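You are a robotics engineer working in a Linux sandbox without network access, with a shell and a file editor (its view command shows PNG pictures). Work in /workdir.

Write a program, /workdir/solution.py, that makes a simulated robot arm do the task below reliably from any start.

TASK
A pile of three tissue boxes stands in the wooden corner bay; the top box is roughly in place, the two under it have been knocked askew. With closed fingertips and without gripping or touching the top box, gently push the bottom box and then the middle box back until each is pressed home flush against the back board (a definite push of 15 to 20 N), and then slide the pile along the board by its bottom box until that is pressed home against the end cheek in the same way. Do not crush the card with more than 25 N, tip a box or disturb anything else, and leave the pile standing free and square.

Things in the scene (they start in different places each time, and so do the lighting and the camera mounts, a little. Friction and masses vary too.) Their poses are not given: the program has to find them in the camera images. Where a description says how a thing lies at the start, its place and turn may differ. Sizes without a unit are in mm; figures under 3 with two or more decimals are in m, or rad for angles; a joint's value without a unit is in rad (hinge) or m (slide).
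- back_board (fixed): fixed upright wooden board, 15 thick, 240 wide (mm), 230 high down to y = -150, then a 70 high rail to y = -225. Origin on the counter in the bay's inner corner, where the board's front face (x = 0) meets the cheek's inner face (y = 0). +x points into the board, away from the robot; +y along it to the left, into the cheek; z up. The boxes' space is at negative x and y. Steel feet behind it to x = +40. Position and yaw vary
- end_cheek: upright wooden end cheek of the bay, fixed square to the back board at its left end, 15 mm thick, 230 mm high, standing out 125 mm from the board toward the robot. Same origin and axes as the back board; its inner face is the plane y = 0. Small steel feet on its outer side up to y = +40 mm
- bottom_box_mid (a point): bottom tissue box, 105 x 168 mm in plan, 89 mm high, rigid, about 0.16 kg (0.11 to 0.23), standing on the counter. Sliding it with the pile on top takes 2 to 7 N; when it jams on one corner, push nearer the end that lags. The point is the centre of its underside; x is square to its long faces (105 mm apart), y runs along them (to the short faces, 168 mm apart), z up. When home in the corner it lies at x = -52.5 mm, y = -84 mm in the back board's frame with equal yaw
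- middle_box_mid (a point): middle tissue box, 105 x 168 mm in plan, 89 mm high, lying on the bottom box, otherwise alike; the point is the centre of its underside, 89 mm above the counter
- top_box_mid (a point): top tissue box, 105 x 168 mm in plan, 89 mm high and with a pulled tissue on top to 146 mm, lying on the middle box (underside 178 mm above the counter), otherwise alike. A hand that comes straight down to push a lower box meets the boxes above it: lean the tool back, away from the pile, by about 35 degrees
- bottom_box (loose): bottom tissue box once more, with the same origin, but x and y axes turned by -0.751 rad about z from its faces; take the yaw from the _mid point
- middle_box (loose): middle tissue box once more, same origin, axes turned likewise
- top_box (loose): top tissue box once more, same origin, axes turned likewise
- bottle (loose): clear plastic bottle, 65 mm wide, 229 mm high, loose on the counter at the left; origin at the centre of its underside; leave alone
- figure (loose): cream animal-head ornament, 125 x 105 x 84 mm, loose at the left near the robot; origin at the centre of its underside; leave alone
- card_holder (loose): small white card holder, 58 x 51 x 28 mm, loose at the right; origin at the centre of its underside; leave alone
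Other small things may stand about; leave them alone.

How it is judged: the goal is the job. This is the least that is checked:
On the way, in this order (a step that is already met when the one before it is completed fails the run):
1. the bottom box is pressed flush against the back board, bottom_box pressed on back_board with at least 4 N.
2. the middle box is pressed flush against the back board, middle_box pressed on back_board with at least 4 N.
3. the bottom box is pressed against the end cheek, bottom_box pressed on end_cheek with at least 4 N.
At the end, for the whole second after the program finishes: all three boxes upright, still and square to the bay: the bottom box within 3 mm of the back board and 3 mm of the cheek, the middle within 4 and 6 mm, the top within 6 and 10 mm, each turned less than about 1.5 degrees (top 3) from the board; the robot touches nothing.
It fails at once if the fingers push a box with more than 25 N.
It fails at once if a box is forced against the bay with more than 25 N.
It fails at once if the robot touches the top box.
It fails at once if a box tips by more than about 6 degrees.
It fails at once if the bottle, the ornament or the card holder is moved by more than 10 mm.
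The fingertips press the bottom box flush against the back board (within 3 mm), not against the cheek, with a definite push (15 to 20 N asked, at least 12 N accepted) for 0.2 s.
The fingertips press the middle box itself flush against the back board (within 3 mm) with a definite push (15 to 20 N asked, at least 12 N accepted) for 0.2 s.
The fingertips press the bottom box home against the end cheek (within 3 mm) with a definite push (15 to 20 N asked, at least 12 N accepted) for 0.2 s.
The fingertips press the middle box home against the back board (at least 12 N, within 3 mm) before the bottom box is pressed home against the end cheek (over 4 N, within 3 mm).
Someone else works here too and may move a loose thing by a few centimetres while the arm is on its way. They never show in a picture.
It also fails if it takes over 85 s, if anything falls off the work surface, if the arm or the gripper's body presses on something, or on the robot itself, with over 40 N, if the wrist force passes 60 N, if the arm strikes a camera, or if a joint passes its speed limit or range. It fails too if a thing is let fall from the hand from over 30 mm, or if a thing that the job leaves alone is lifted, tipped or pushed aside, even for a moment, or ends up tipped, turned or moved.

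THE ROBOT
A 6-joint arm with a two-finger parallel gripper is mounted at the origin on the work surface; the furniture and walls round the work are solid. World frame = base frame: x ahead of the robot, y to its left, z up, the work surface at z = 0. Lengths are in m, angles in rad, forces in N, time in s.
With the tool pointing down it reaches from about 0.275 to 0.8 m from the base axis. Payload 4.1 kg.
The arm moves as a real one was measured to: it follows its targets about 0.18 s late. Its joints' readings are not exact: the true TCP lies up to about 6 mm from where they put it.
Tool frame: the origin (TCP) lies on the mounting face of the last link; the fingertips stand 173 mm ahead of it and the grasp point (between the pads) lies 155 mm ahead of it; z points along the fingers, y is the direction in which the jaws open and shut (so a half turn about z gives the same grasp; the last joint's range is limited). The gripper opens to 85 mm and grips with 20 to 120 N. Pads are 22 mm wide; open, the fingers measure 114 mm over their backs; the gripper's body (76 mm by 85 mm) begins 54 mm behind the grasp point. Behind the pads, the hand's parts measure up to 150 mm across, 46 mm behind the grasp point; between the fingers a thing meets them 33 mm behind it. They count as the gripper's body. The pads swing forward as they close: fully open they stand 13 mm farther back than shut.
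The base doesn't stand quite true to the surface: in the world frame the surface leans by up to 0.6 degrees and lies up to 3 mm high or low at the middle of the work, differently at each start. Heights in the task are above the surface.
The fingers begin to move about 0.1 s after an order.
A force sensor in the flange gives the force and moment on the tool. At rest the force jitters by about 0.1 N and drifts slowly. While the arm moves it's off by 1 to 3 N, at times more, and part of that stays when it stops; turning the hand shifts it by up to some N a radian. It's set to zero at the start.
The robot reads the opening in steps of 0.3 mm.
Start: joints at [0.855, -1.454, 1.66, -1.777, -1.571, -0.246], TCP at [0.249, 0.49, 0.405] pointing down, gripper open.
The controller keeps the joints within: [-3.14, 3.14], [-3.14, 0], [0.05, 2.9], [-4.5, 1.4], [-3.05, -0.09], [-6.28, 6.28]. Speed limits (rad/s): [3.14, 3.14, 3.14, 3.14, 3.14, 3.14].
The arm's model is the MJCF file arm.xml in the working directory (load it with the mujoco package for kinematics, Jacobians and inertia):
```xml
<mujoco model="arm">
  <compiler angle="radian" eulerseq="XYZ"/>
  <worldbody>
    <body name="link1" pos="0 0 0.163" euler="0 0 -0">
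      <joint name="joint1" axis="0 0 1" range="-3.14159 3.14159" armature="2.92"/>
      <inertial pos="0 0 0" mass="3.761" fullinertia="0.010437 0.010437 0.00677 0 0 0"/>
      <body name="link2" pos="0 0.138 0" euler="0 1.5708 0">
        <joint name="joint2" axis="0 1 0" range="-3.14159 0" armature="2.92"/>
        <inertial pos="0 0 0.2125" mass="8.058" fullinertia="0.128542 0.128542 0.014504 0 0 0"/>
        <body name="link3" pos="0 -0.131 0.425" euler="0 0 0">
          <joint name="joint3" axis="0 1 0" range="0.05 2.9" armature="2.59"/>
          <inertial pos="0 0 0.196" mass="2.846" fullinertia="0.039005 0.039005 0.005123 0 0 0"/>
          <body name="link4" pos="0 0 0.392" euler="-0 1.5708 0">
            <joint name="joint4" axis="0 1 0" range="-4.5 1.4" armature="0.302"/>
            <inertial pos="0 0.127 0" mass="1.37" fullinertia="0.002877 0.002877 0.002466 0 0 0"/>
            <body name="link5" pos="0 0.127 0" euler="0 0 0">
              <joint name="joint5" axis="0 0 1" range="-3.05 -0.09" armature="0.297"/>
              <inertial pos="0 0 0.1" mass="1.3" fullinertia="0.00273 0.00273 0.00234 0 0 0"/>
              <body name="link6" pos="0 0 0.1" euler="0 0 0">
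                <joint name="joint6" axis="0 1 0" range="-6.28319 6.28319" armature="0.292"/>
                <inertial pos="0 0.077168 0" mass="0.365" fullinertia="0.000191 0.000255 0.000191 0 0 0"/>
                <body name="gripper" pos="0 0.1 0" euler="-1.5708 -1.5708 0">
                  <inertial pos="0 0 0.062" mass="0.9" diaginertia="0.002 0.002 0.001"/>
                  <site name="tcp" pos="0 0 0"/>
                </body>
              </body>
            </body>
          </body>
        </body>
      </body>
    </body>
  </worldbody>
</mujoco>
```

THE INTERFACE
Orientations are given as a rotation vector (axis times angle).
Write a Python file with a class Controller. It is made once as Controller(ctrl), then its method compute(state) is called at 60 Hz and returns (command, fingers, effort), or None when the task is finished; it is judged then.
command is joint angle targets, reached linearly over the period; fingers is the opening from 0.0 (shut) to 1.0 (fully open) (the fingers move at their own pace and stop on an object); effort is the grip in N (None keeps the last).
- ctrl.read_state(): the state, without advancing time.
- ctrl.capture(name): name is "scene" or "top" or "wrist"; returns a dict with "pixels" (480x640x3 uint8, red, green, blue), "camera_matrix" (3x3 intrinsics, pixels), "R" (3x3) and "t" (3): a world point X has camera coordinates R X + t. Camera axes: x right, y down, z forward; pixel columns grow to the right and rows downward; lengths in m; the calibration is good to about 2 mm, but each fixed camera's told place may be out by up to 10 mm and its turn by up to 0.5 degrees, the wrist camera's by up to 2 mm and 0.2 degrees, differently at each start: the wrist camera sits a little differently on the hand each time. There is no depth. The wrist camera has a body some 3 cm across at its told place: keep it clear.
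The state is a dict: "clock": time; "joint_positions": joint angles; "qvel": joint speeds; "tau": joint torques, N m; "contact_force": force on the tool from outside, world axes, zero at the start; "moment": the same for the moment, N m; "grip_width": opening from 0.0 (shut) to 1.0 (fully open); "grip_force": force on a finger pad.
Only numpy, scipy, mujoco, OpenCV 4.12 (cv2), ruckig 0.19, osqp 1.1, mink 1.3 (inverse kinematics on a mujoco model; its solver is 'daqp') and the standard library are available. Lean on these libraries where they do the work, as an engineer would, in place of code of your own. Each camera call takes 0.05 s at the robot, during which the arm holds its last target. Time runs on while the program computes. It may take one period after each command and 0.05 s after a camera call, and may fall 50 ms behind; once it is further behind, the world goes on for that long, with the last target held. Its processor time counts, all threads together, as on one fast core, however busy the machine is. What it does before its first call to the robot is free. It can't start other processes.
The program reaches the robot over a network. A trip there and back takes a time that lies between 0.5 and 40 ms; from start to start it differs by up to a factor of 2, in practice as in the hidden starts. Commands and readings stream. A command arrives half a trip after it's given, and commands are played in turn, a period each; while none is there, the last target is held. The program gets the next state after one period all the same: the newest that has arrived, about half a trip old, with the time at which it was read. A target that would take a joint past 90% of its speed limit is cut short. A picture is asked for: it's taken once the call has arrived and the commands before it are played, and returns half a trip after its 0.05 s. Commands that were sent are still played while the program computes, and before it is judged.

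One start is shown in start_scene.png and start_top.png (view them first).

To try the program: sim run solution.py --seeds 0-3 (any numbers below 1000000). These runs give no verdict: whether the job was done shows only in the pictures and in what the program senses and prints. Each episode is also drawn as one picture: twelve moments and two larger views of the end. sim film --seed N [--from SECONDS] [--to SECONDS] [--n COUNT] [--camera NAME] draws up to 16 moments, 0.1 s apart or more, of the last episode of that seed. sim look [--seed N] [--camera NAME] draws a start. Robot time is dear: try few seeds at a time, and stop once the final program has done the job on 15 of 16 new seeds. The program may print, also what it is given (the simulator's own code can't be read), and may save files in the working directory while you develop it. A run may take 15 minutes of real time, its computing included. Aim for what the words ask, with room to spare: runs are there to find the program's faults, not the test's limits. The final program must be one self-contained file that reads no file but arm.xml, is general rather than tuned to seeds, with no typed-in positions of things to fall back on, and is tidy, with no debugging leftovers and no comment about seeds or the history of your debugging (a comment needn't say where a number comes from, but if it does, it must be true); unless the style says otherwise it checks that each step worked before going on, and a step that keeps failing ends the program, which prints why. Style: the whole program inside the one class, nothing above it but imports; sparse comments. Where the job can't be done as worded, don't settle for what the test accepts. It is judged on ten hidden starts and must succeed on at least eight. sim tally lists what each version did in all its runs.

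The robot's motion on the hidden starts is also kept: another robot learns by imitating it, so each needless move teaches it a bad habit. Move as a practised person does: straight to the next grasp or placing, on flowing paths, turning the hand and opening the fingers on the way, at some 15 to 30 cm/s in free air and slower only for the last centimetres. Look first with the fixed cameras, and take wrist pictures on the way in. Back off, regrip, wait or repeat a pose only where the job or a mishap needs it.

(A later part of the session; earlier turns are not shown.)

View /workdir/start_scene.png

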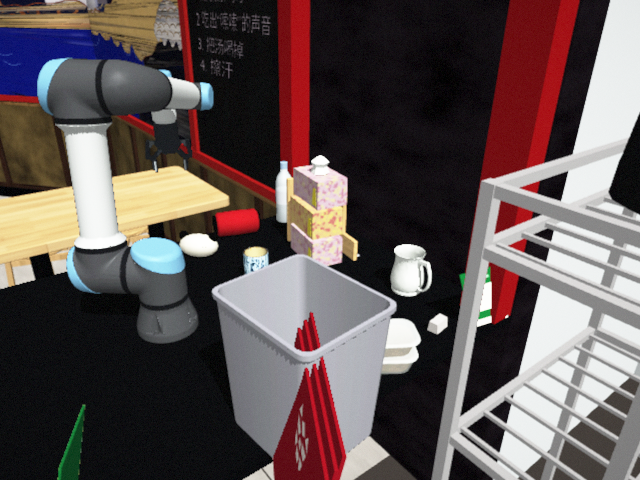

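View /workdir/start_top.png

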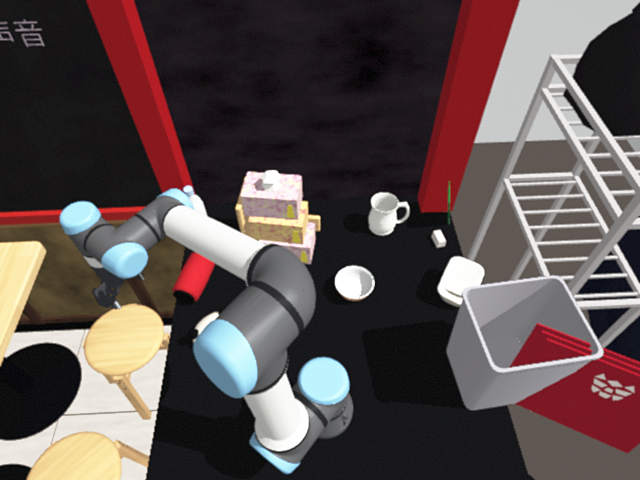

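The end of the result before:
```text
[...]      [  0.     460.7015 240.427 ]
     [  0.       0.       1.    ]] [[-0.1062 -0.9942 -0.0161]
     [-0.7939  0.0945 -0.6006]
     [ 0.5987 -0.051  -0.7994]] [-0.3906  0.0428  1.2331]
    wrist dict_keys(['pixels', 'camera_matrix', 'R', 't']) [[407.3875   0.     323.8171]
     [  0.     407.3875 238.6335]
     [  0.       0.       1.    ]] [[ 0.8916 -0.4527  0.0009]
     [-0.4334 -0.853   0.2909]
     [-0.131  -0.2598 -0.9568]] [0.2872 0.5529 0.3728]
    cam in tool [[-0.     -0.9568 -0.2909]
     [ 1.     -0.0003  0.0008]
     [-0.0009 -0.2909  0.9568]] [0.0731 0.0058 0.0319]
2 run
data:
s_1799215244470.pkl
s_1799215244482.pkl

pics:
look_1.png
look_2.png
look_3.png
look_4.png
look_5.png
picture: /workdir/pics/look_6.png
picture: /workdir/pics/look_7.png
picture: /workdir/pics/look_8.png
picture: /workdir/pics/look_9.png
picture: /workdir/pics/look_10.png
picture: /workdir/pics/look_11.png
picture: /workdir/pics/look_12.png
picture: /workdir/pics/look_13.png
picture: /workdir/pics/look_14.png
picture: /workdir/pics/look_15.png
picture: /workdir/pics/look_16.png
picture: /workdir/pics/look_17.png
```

```bash
cd /workdir; python -c "
import cv2,numpy as np
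im=[cv2.resize(cv2.imread(f'pics/look_{i}.png')[140:340,190:450],None,fx=2,fy=2,interpolation=cv2.INTER_CUBIC) for i in range(6,18)]
cv2.imwrite('m.png',np.vstack([np.hstack(im[i:i+3]) for i in range(0,12,3)]))
"
```

View /workdir/m.png

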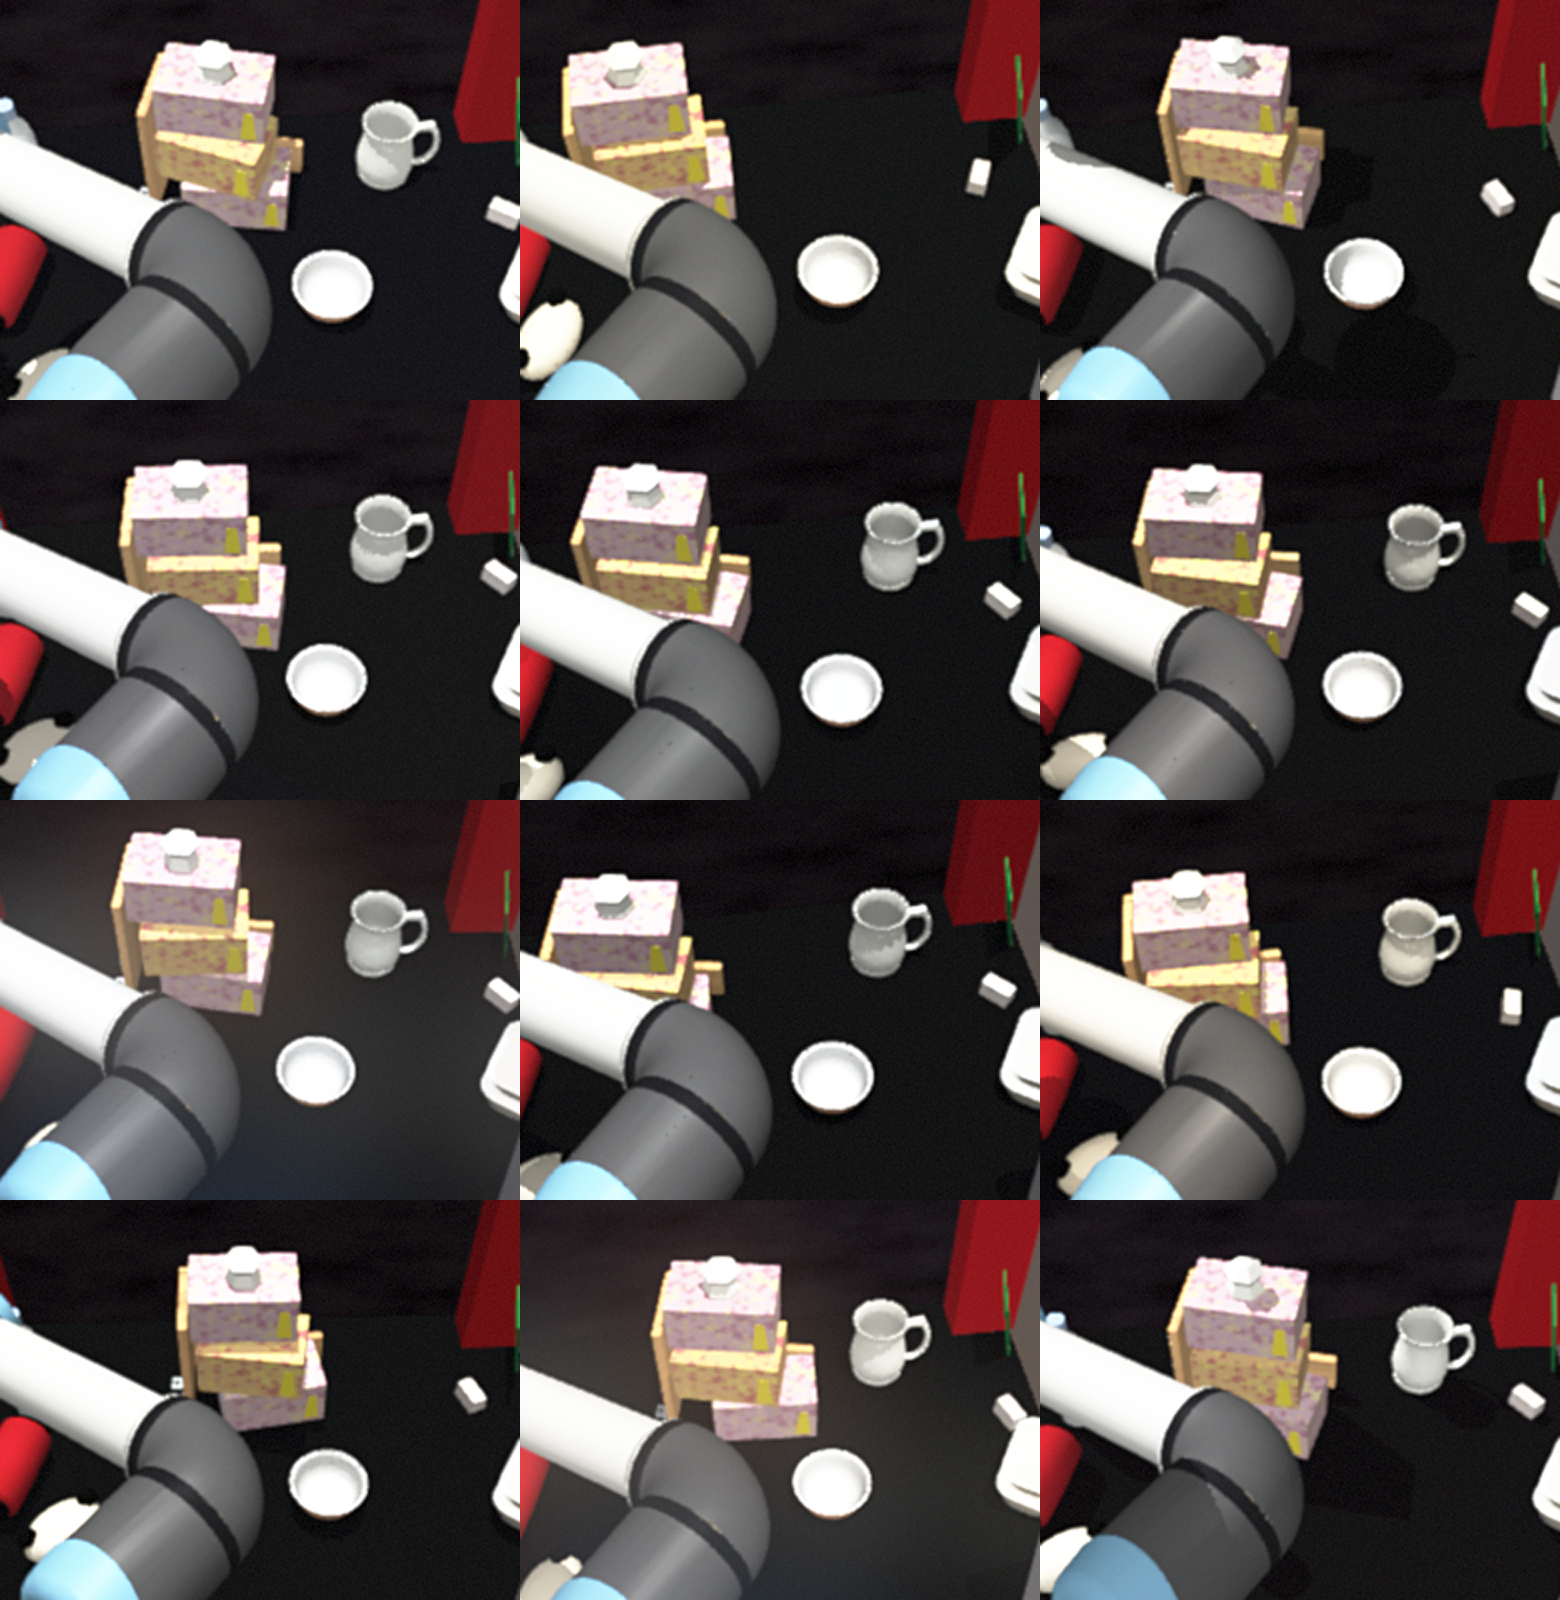

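```bash
cd /workdir; mv data/s_1799215244470.pkl data/a.pkl; mv data/s_1799215244482.pkl data/b.pkl; python -c "
import cv2,numpy as np,pickle
o=[]
for f in 'ab':
  d=pickle.load(open(f'data/{f}.pkl','rb'))
  print(-d['top']['R'].T@d['top']['t'])
  o.append(np.hstack([cv2.resize(d['scene']['pixels'][140:310,230:450,::-1],None,fx=4,fy=4,interpolation=cv2.INTER_CUBIC),cv2.resize(d['top']['pixels'][140:310,200:420,::-1],None,fx=4,fy=4,interpolation=cv2.INTER_CUBIC)]))
cv2.imwrite('m.png',np.vstack(o))
"
```

View /workdir/m.png

```text
[-0.39539771  0.04440343  1.23700195]
[-0.39060265  0.04277915  1.23307145]
```

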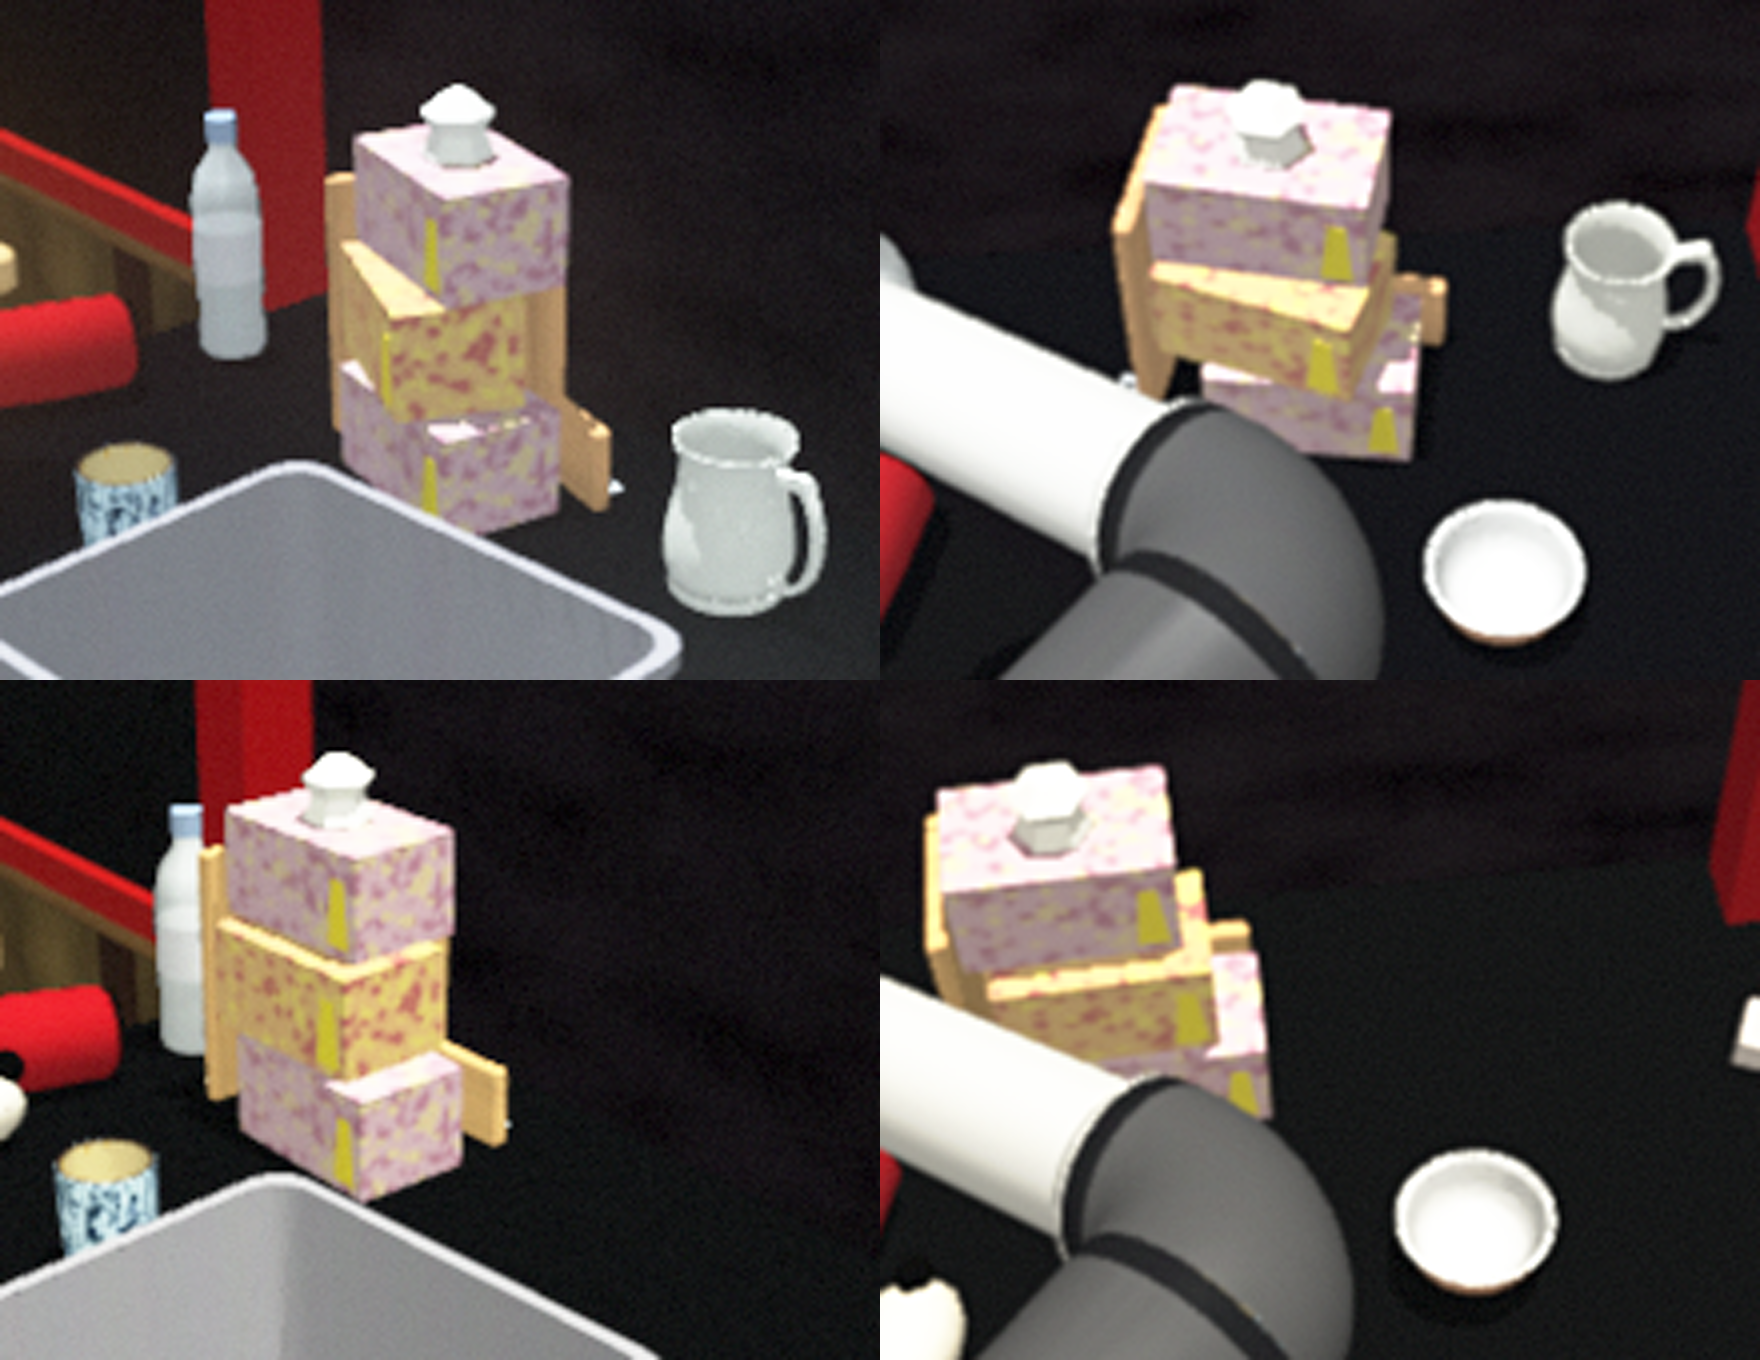

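```bash
cd /workdir; cat > dev/u.py <<'E'
import cv2,numpy as np,pickle
np.set_printoptions(precision=3,suppress=True,linewidth=150)
def ray(c,u):
    o=-c['R'].T@c['t']; d=c['R'].T@np.linalg.solve(c['camera_matrix'],[u[0],u[1],1]); return o,d/np.linalg.norm(d)
def atz(c,u,z):
    o,d=ray(c,u); return o+d*(z-o[2])/d[2]
def tri(c1,u1,c2,u2):
    A=0;b=0
    for c,u in((c1,u1),(c2,u2)):
        o,d=ray(c,u);P=np.eye(3)-np.outer(d,d);A=A+P;b=b+P@o
    return np.linalg.solve(A,b)
E
python -c "
import sys;sys.path.insert(0,'dev')
from u import *
S=lambda x,y:(230+x/4-.4,140+(y%680)/4-.4); T=lambda x,y:(200+(x-880)/4-.4,140+(y%680)/4-.4)
d=pickle.load(open('data/a.pkl','rb'));s,t=d['scene'],d['top']
print('top FR',tri(s,S(447,198),t,T(1370,208)),'FL',tri(s,S(355,137),t,T(1145,182)),'BR',tri(s,S(568,175),t,T(1390,110)))
print('mug top',tri(s,S(736,435),t,T(1622,232)),'mug base',atz(t,T(1607,345),0),atz(t,T(1718,280),.08))
print('can top',[atz(s,S(126,465),z) for z in(.06,.08,.1)],atz(s,S(76,465),.08))
print('bowl',[atz(t,T(1505,565),z) for z in(.04,.06)],atz(t,T(1425,565),.05))
print('rail',tri(s,S(610,430),t,T(1446,280)))
print('bottle',atz(s,S(232,345),0))
print('wall',atz(t,(300,203),0),atz(t,(400,197),0))
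print('bin',[tri(s,a,t,b) for a,b in [((305,257),(470,288))]])
d=pickle.load(open('data/b.pkl','rb'));s,t=d['scene'],d['top']
print('top FR',tri(s,S(355,857),t,T(1173,868)),'FL',tri(s,S(226,803),t,T(940,893)),'BR',tri(s,S(453,828),t,T(1165,767)))
print('can top',[atz(s,S(106,1160),z) for z in(.06,.08,.1)])
print('bowl',[atz(t,T(1476,1215),z) for z in(.04,.06)])
"
```

```text
top FR [ 0.546 -0.028  0.278] FL [0.586 0.135 0.278] BR [ 0.647 -0.051  0.278]
mug top [ 0.637 -0.242  0.134] mug base [ 0.633 -0.243  0.   ] [ 0.63 -0.33  0.08]
can top [array([0.353, 0.144, 0.06 ]), array([0.333, 0.108, 0.08 ]), array([0.313, 0.073, 0.1  ])] [0.304 0.135 0.08 ]
bowl [array([ 0.384, -0.12 ,  0.04 ]), array([ 0.371, -0.117,  0.06 ])] [ 0.382 -0.057  0.05 ]
rail [ 0.648 -0.1    0.081]
bottle [0.63  0.402 0.   ]
wall [0.764 0.037 0.   ] [ 0.766 -0.334  0.   ]
bin [array([ 0.172, -0.354,  0.304])]
top FR [0.559 0.098 0.261] FL [0.552 0.266 0.265] BR [0.661 0.1   0.264]
can top [array([0.346, 0.131, 0.06 ]), array([0.327, 0.097, 0.08 ]), array([0.308, 0.063, 0.1  ])]
bowl [array([ 0.367, -0.103,  0.04 ]), array([ 0.355, -0.1  ,  0.06 ])]
```

```bash
cd /workdir; cat > dev/cap1.py <<'E'
import numpy as np, pickle, os
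class Controller:
    def __init__(s, ctrl):
        d={n:ctrl.capture(n) for n in ('scene','top')}
        f='data/t_%s.pkl'%os.urandom(4).hex(); pickle.dump(d,open(f,'wb')); print('FILE',f, ctrl.read_state()['clock'])
    def compute(s,st): return None
E
cat > dev/name.py <<'E'
import sys,re,os
seed=None
for l in sys.stdin:
    m=re.match(r'seed (\d+)',l)
    if m: seed=m.group(1)
    m=re.search(r'FILE (\S+)',l)
    if m and os.path.exists(m.group(1)): os.rename(m.group(1),f'data/{sys.argv[1]}{seed}.pkl')
    print(l,end='')
E
mv data/a.pkl data/i0.pkl; mv data/b.pkl data/i1.pkl; sim run dev/cap1.py --seeds 2-15 | python dev/name.py i | grep FILE
python -c "
import cv2,numpy as np,pickle
im=[cv2.resize(pickle.load(open(f'data/i{i}.pkl','rb'))['scene']['pixels'][140:310,230:450,::-1],None,fx=2,fy=2,interpolation=cv2.INTER_CUBIC) for i in range(16)]
cv2.imwrite('m.png',np.vstack([np.hstack(im[i:i+4]) for i in range(0,16,4)]))
"
```

View /workdir/m.png

```text
    FILE data/t_7c6dd0c3.pkl 0.1667
    FILE data/t_94159d73.pkl 0.1667
    FILE data/t_0407e640.pkl 0.15
    FILE data/t_dce5db32.pkl 0.1583
    FILE data/t_b3523ac0.pkl 0.1667
    FILE data/t_6b6bb66f.pkl 0.1583
    FILE data/t_b8bd4df0.pkl 0.1583
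    FILE data/t_dbe67053.pkl 0.1667
    FILE data/t_cf819a2b.pkl 0.15
    FILE data/t_8521c5d7.pkl 0.1667
    FILE data/t_ca987eaf.pkl 0.1667
    FILE data/t_13545700.pkl 0.1417
    FILE data/t_7d33e1d5.pkl 0.1417
    FILE data/t_0656f8ac.pkl 0.1667
```

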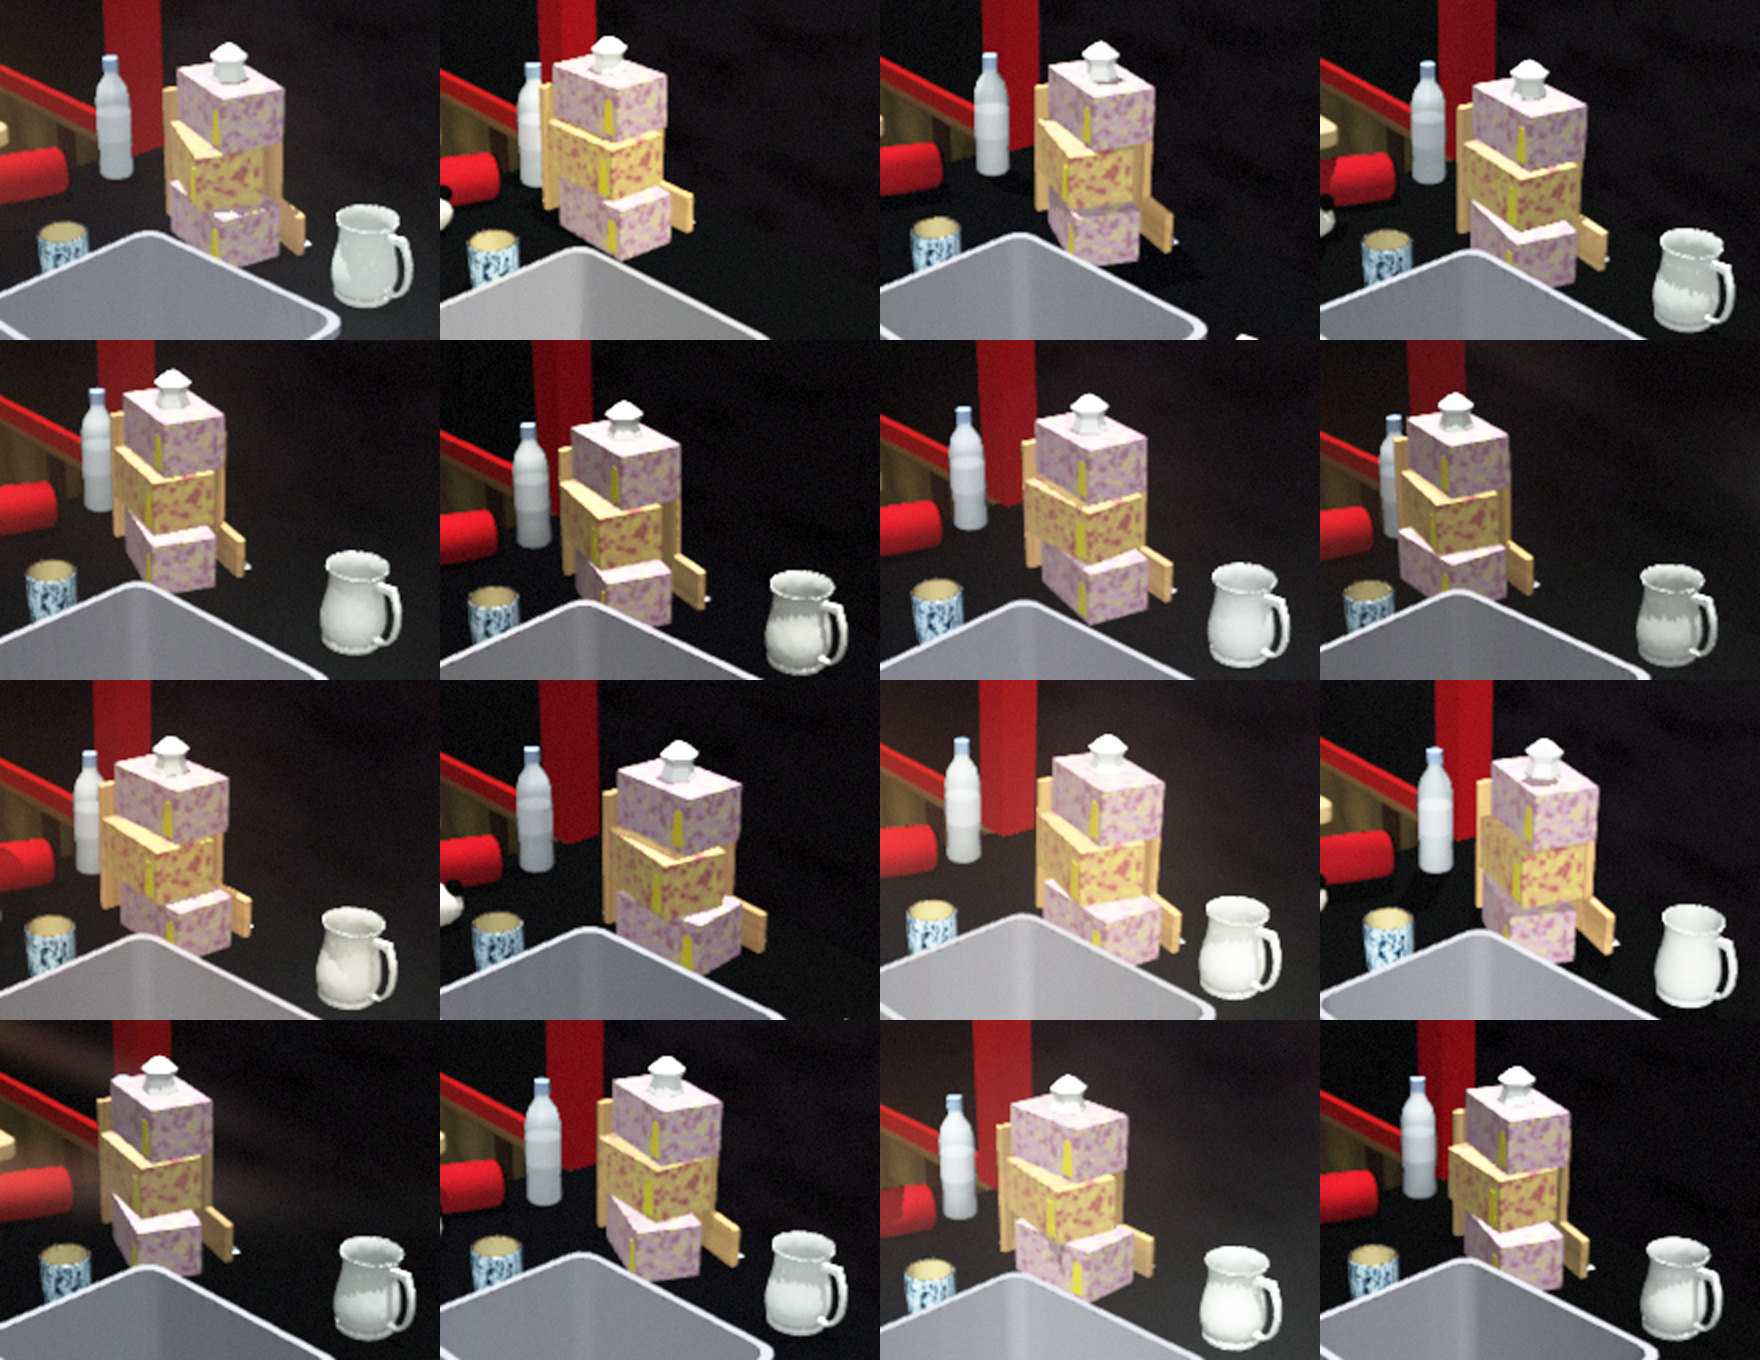

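```bash
cd /workdir; cat > dev/probe.py <<'E'
import numpy as np, pickle, os, mujoco
from scipy.spatial.transform import Rotation as Rot
class Controller:
    def __init__(s, ctrl):
        s.c=ctrl; s.m=mujoco.MjModel.from_xml_path('arm.xml'); s.d=mujoco.MjData(s.m)
        s.st=ctrl.read_state(); s.q=s.st['joint_positions'].copy(); s.log=[]; s.pics=[]; s.g=s.run()
    def fk(s,q):
        s.d.qpos[:]=q; mujoco.mj_kinematics(s.m,s.d); mujoco.mj_comPos(s.m,s.d); R=s.d.site_xmat[0].reshape(3,3).copy(); return s.d.site_xpos[0]+.173*R[:,2],R
    def ik(s,x):
        R=Rot.from_euler('ZY',[x[3],-x[4]]).as_matrix()@np.diag([1,-1,-1])
        for _ in range(3):
            p,Rc=s.fk(s.q); J=np.zeros((6,6)); mujoco.mj_jac(s.m,s.d,J[:3],J[3:],p,s.m.site_bodyid[0])
            s.q=s.q+np.linalg.solve(J,np.r_[x[:3]-p,Rot.from_matrix(R@Rc.T).as_rotvec()])
        s.x=x
    def snap(s,*n):
        for k in n: s.pics.append((k,s.st['clock'],s.c.capture(k)))
    def bez(s,P,T,snaps=()):
        N=int(T*60)
        for i in range(1,N+1):
            u=i/N;u=u**3*(10-15*u+6*u*u); Q=np.array([s.x]+P)
            while len(Q)>1: Q=Q[:-1]*(1-u)+Q[1:]*u
            if i==1: x0=s.x
            Q=np.array([x0]+P)
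            while len(Q)>1: Q=Q[:-1]*(1-u)+Q[1:]*u
            s.ik(Q[0]); yield
            if i in [int(f*N) for f in snaps]: s.snap('wrist')
    def run(s):
        p,R=s.fk(s.q); s.x=np.r_[p,np.arctan2(R[1,0],R[0,0]),0]
        s.snap('scene','top')
        a=np.radians(-13.7); n=np.array([np.cos(a),np.sin(a),0,0,0]); L=np.radians(43)
        F=np.array([.532,.021,.04,a,L])
        yield from s.bez([np.array([.36,.2,.3,.1,L]),F-.08*n+[0,0,.2,0,0],F-.04*n],3.2,(.4,.5,.6,.7,.8))
        for _ in range(20): yield
        s.snap('scene','top','wrist'); f0=s.st['contact_force']
        for i in range(60*25):
            f=-(s.st['contact_force']-f0)@n[:3]
            if f>10: break
            s.ik(s.x+n*(.02 if i<150 else .003)/60); yield
        for _ in range(60): yield
        s.snap('scene','wrist')
        for _ in range(30):
            if -(s.st['contact_force']-f0)@n[:3]<17: s.ik(s.x+n*.001/60)
            yield
        for _ in range(40): yield
        yield from s.bez([s.x-.06*n,s.x-.07*n+[0,.03,.09,0,0]],1.5,(.5,.9))
        for _ in range(20): yield
        s.snap('scene','top','wrist')
        f='data/t_%s.pkl'%os.urandom(4).hex(); pickle.dump((s.pics,np.array(s.log)),open(f,'wb')); print('FILE',f)
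    def compute(s,st):
        s.st=st
        try: next(s.g)
        except StopIteration: return None
        s.log.append(np.r_[st['clock'],s.x[:3],s.fk(st['joint_positions'])[0],st['contact_force'],st['moment'],s.q])
        return s.q,0.,20
E
sim run dev/probe.py --seeds 0 | python dev/name.py p; ls pics
python -c "
import cv2,numpy as np,pickle
P,L=pickle.load(open('data/p0.pkl','rb'))
im=[p[2]['pixels'][...,::-1] for p in P[2:]];print([(p[0],p[1]) for p in P])
im+=[im[0]*0]*(16-len(im))
cv2.imwrite('m.png',cv2.resize(np.vstack([np.hstack(im[i:i+4]) for i in range(0,16,4)]),None,fx=.75,fy=.75,interpolation=cv2.INTER_AREA))
np.set_printoptions(precision=1,suppress=True,linewidth=150)
for l in L[::10]: print('%.2f'%l[0],l[1:4]*1e3,(l[4:7]-l[1:4])*1e3,l[7:10])
"
```

View /workdir/m.png

```text
seed 0: ran (16.85 s)
  peaks (forces smoothed over 0.04 s; joint_speed as a share of its limit): {'wrist_N': 25.59, 'joint_speed': 0.34}
  printed:
    FILE data/t_2b403c61.pkl
seed 0 drawn, picture: /workdir/pics/film_17_0.png
1 run
film_17_0.png
look_1.png
look_10.png
look_11.png
look_12.png
look_13.png
look_14.png
look_15.png
look_16.png
look_17.png
look_2.png
look_3.png
look_4.png
look_5.png
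look_6.png
look_7.png
look_8.png
look_9.png
[('scene', 0.0), ('top', 0.0), ('wrist', 1.4333), ('wrist', 1.8583), ('wrist', 2.2667), ('wrist', 2.675), ('wrist', 3.0917), ('scene', 4.175), ('top', 4.175), ('wrist', 4.175), ('scene', 11.8833), ('wrist', 11.8833), ('wrist', 13.9917), ('wrist', 14.6833), ('scene', 15.2583), ('top', 15.2583), ('wrist', 15.2583)]
0.00 [249.  490.4 231.7] [-0.  0. -0.] [0. 0. 0.]
0.33 [249.5 488.9 232.1] [-0.6  1.5 -0.3] [-0.1  0.3 -0.3]
0.50 [252.6 480.8 233.9] [-3.3  8.6 -2. ] [-0.1  0.3 -0.1]
0.67 [259.8 462.5 238. ] [-8.1 21.2 -4.7] [-0.3  1.2  0.2]
0.83 [271.6 432.3 244. ] [-14.2  36.8  -7.4] [-0.7  0.4  0.6]
1.00 [288.4 391.  250.8] [-20.5  52.4  -8.8] [ 1.2  0.8 -0. ]
1.17 [309.3 341.1 256.5] [-26.3  65.4  -7.7] [ 2.4 -0.   0.7]
1.33 [333.5 286.3 258.7] [-30.7  73.9  -3.8] [ 1.4 -0.6  2. ]
1.59 [359.4 230.8 255.3] [-22.1  50.5   2.9] [ 4.  -3.7  3.7]
1.76 [385.5 178.8 244.7] [-32.1  67.4  11.9] [ 3.8 -2.3  3.4]
2.02 [410.2 133.4 226.3] [-21.2  42.1  15.5] [ 5.4 -6.2  4.1]
2.18 [432.3  96.9 200.9] [-27.7  49.3  30.6] [ 3.4 -4.5  5.3]
2.44 [451.   69.8 170.4] [-16.9  26.7  27.7] [ 5.3 -6.   3.4]
2.61 [465.7  51.5 137.7] [-19.2  26.3  41.7] [ 4.7 -6.6  5.6]
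2.88 [476.7  40.4 106.3] [-10.4  11.4  29.9] [ 5.2 -7.2  5. ]
3.04 [484.3  34.6  79.3] [-10.3   9.2  36.7] [ 4.7 -6.7  6.7]
3.31 [489.2  31.9  59.1] [-5.   3.  20.9] [ 5.3 -7.5  5.1]
3.48 [491.8  30.8  46.6] [-4.   1.9 19.1] [ 4.9 -6.8  5.5]
3.64 [492.9  30.5  41. ] [-2.1  0.8 10.6] [ 4.6 -7.3  4.5]
3.81 [493.1  30.5  40. ] [-0.7  0.2  3.6] [ 4.9 -7.3  4.9]
3.98 [493.1  30.5  40. ] [-0.2  0.   0.7] [ 4.9 -7.1  5.7]
4.14 [493.1  30.5  40. ] [-0.   0.   0.1] [ 4.5 -7.1  5.5]
4.58 [496.1  29.8  40. ] [-2.8  0.7 -0. ] [ 4.9 -6.7  5.6]
4.75 [499.3  29.   40. ] [-4.2  1.  -0. ] [ 4.7 -7.4  5.9]
4.92 [502.5  28.2  40. ] [-4.5  1.1 -0. ] [ 5.  -6.7  5.6]
5.08 [505.8  27.4  40. ] [-4.5  1.1 -0. ] [ 4.7 -7.1  5.3]
5.25 [509.   26.6  40. ] [-4.5  1.1 -0. ] [ 4.4 -7.9  5.5]
5.42 [512.2  25.8  40. ] [-4.5  1.1 -0. ] [ 4.6 -6.7  5. ]
5.58 [515.5  25.   40. ] [-4.5  1.1 -0. ] [ 4.6 -7.   5.5]
5.75 [518.7  24.2  40. ] [-4.5  1.1 -0. ] [ 4.9 -7.2  5.4]
5.92 [522.   23.4  40. ] [-4.5  1.1 -0. ] [ 5.1 -7.1  5.5]
6.08 [525.2  22.7  40. ] [-4.5  1.1 -0. ] [ 4.7 -6.4  5. ]
6.25 [528.4  21.9  40. ] [-4.6  1.1 -0. ] [ 3.1 -6.8  5.8]
6.42 [531.7  21.1  40. ] [-4.6  1.1 -0. ] [ 2.9 -6.6  5.6]
6.58 [534.9  20.3  40. ] [-4.6  1.1 -0. ] [ 3.1 -6.8  6. ]
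6.75 [538.2  19.5  40. ] [-4.6  1.1 -0. ] [ 3.3 -6.5  6.2]
6.92 [541.4  18.7  40. ] [-4.6  1.1 -0. ] [ 2.7 -6.7  6.2]
7.08 [542.2  18.5  40. ] [-2.2  0.5 -0. ] [ 3.6 -6.8  5.7]
7.25 [542.6  18.4  40. ] [-1.   0.2 -0. ] [ 3.  -6.8  5.6]
7.42 [543.1  18.3  40. ] [-0.8  0.2 -0. ] [ 2.8 -6.9  5.8]
7.58 [543.6  18.2  40. ] [-0.7  0.2 -0. ] [ 3.5 -6.9  6.1]
7.75 [544.1  18.1  40. ] [-0.8  0.2 -0. ] [ 1.2 -5.9  6.6]
7.92 [544.6  17.9  40. ] [-0.8  0.4 -0.1] [ 0.7 -4.1  7.4]
8.08 [545.1  17.8  40. ] [-0.8  0.4 -0.1] [ 1.2 -4.2  7.3]
8.25 [545.6  17.7  40. ] [-0.8  0.4 -0.1] [ 0.9 -4.6  7.7]
8.42 [546.   17.6  40. ] [-0.8  0.4 -0.1] [ 0.9 -4.4  7.5]
8.58 [546.5  17.5  40. ] [-0.8  0.4 -0. ] [ 0.9 -4.1  7.3]
8.75 [547.   17.3  40. ] [-0.8  0.4 -0. ] [ 0.9 -4.5  7.2]
8.92 [547.5  17.2  40. ] [-0.8  0.4 -0. ] [ 0.8 -4.6  7.4]
9.08 [548.   17.1  40. ] [-0.8  0.4 -0. ] [ 0.5 -4.7  7.4]
9.25 [548.5  17.   40. ] [-0.8  0.4 -0. ] [ 0.8 -4.7  7.6]
9.42 [549.   16.9  40. ] [-0.8  0.4 -0. ] [ 1.1 -4.7  7.3]
9.58 [549.4  16.7  40. ] [-0.8  0.4 -0. ] [ 1.1 -4.8  7.3]
9.75 [549.9  16.6  40. ] [-0.8  0.4 -0. ] [ 0.8 -5.2  7.3]
9.92 [550.4  16.5  40. ] [-0.8  0.4 -0. ] [ 1.1 -4.9  7.5]
10.08 [550.9  16.4  40. ] [-0.8  0.4 -0. ] [ 1.2 -4.6  7.4]
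10.25 [551.4  16.3  40. ] [-0.8  0.4 -0. ] [ 0.8 -4.9  7.8]
10.42 [551.9  16.2  40. ] [-0.8  0.4 -0. ] [ 0.9 -4.9  7.8]
10.58 [552.4  16.   40. ] [-0.8  0.4 -0. ] [ 1.1 -4.8  7.3]
10.75 [552.8  15.9  40. ] [-0.8  0.4 -0.1] [ 0.6 -4.6  7.4]
10.92 [553.2  15.8  40. ] [-0.8  0.4 -0.1] [-7.1 -3.3 11.3]
11.08 [553.2  15.8  40. ] [-0.6  0.4 -0.2] [-15.6  -2.4  15. ]
11.25 [553.2  15.8  40. ] [-0.6  0.4 -0.2] [-17.5  -2.1  16. ]
11.42 [553.2  15.8  40. ] [-0.6  0.4 -0.2] [-18.   -2.4  16.3]
11.58 [553.2  15.8  40. ] [-0.6  0.4 -0.2] [-17.9  -2.2  16.2]
11.75 [553.2  15.8  40. ] [-0.6  0.4 -0.2] [-17.9  -2.3  16.3]
12.11 [553.2  15.8  40. ] [-0.6  0.4 -0.2] [-17.9  -2.2  16.2]
12.28 [553.2  15.8  40. ] [-0.6  0.4 -0.2] [-17.9  -2.5  16.1]
12.44 [553.2  15.8  40. ] [-0.6  0.4 -0.2] [-18.2  -1.8  16.3]
12.61 [553.2  15.8  40. ] [-0.6  0.4 -0.2] [-18.   -2.3  16.3]
12.78 [553.2  15.8  40. ] [-0.6  0.4 -0.2] [-18.3  -2.2  16.2]
12.94 [553.2  15.8  40. ] [-0.6  0.4 -0.2] [-18.   -2.2  16.3]
13.11 [553.2  15.8  40. ] [-0.6  0.4 -0.2] [-17.9  -2.1  16.1]
13.28 [553.1  15.8  40. ] [-0.6  0.4 -0.2] [-18.   -2.2  16. ]
13.44 [550.4  16.5  40.1] [ 2.1 -0.3 -0.2] [-15.9  -2.4  15.1]
13.61 [541.   19.2  41.1] [10.3 -2.8 -1. ] [ 5.3 -7.   5.5]
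13.78 [526.   24.5  46.2] [18.3 -6.3 -5.4] [ 5.3 -7.3  5.8]
13.94 [509.9  32.7  58.9] [ 21.6 -10.1 -14.5] [ 4.4 -7.2  5. ]
14.20 [497.2  42.7  79.6] [ 13.6 -10.  -20.2] [ 5.2 -7.   5. ]
14.37 [489.6  52.3 103. ] [ 11.8 -12.9 -30.1] [ 4.6 -7.2  4.9]
14.53 [486.3  59.2 121.3] [  6.9 -10.6 -27.1] [ 5.4 -6.7  5.7]
14.79 [485.3  62.1 129.3] [ 1.6 -2.9 -7.7] [ 4.9 -7.1  6. ]
14.96 [485.2  62.4 130. ] [ 0.4 -0.9 -2.3] [ 4.8 -6.8  5.5]
15.12 [485.2  62.4 130. ] [ 0.1 -0.2 -0.4] [ 4.6 -7.   5.5]
```

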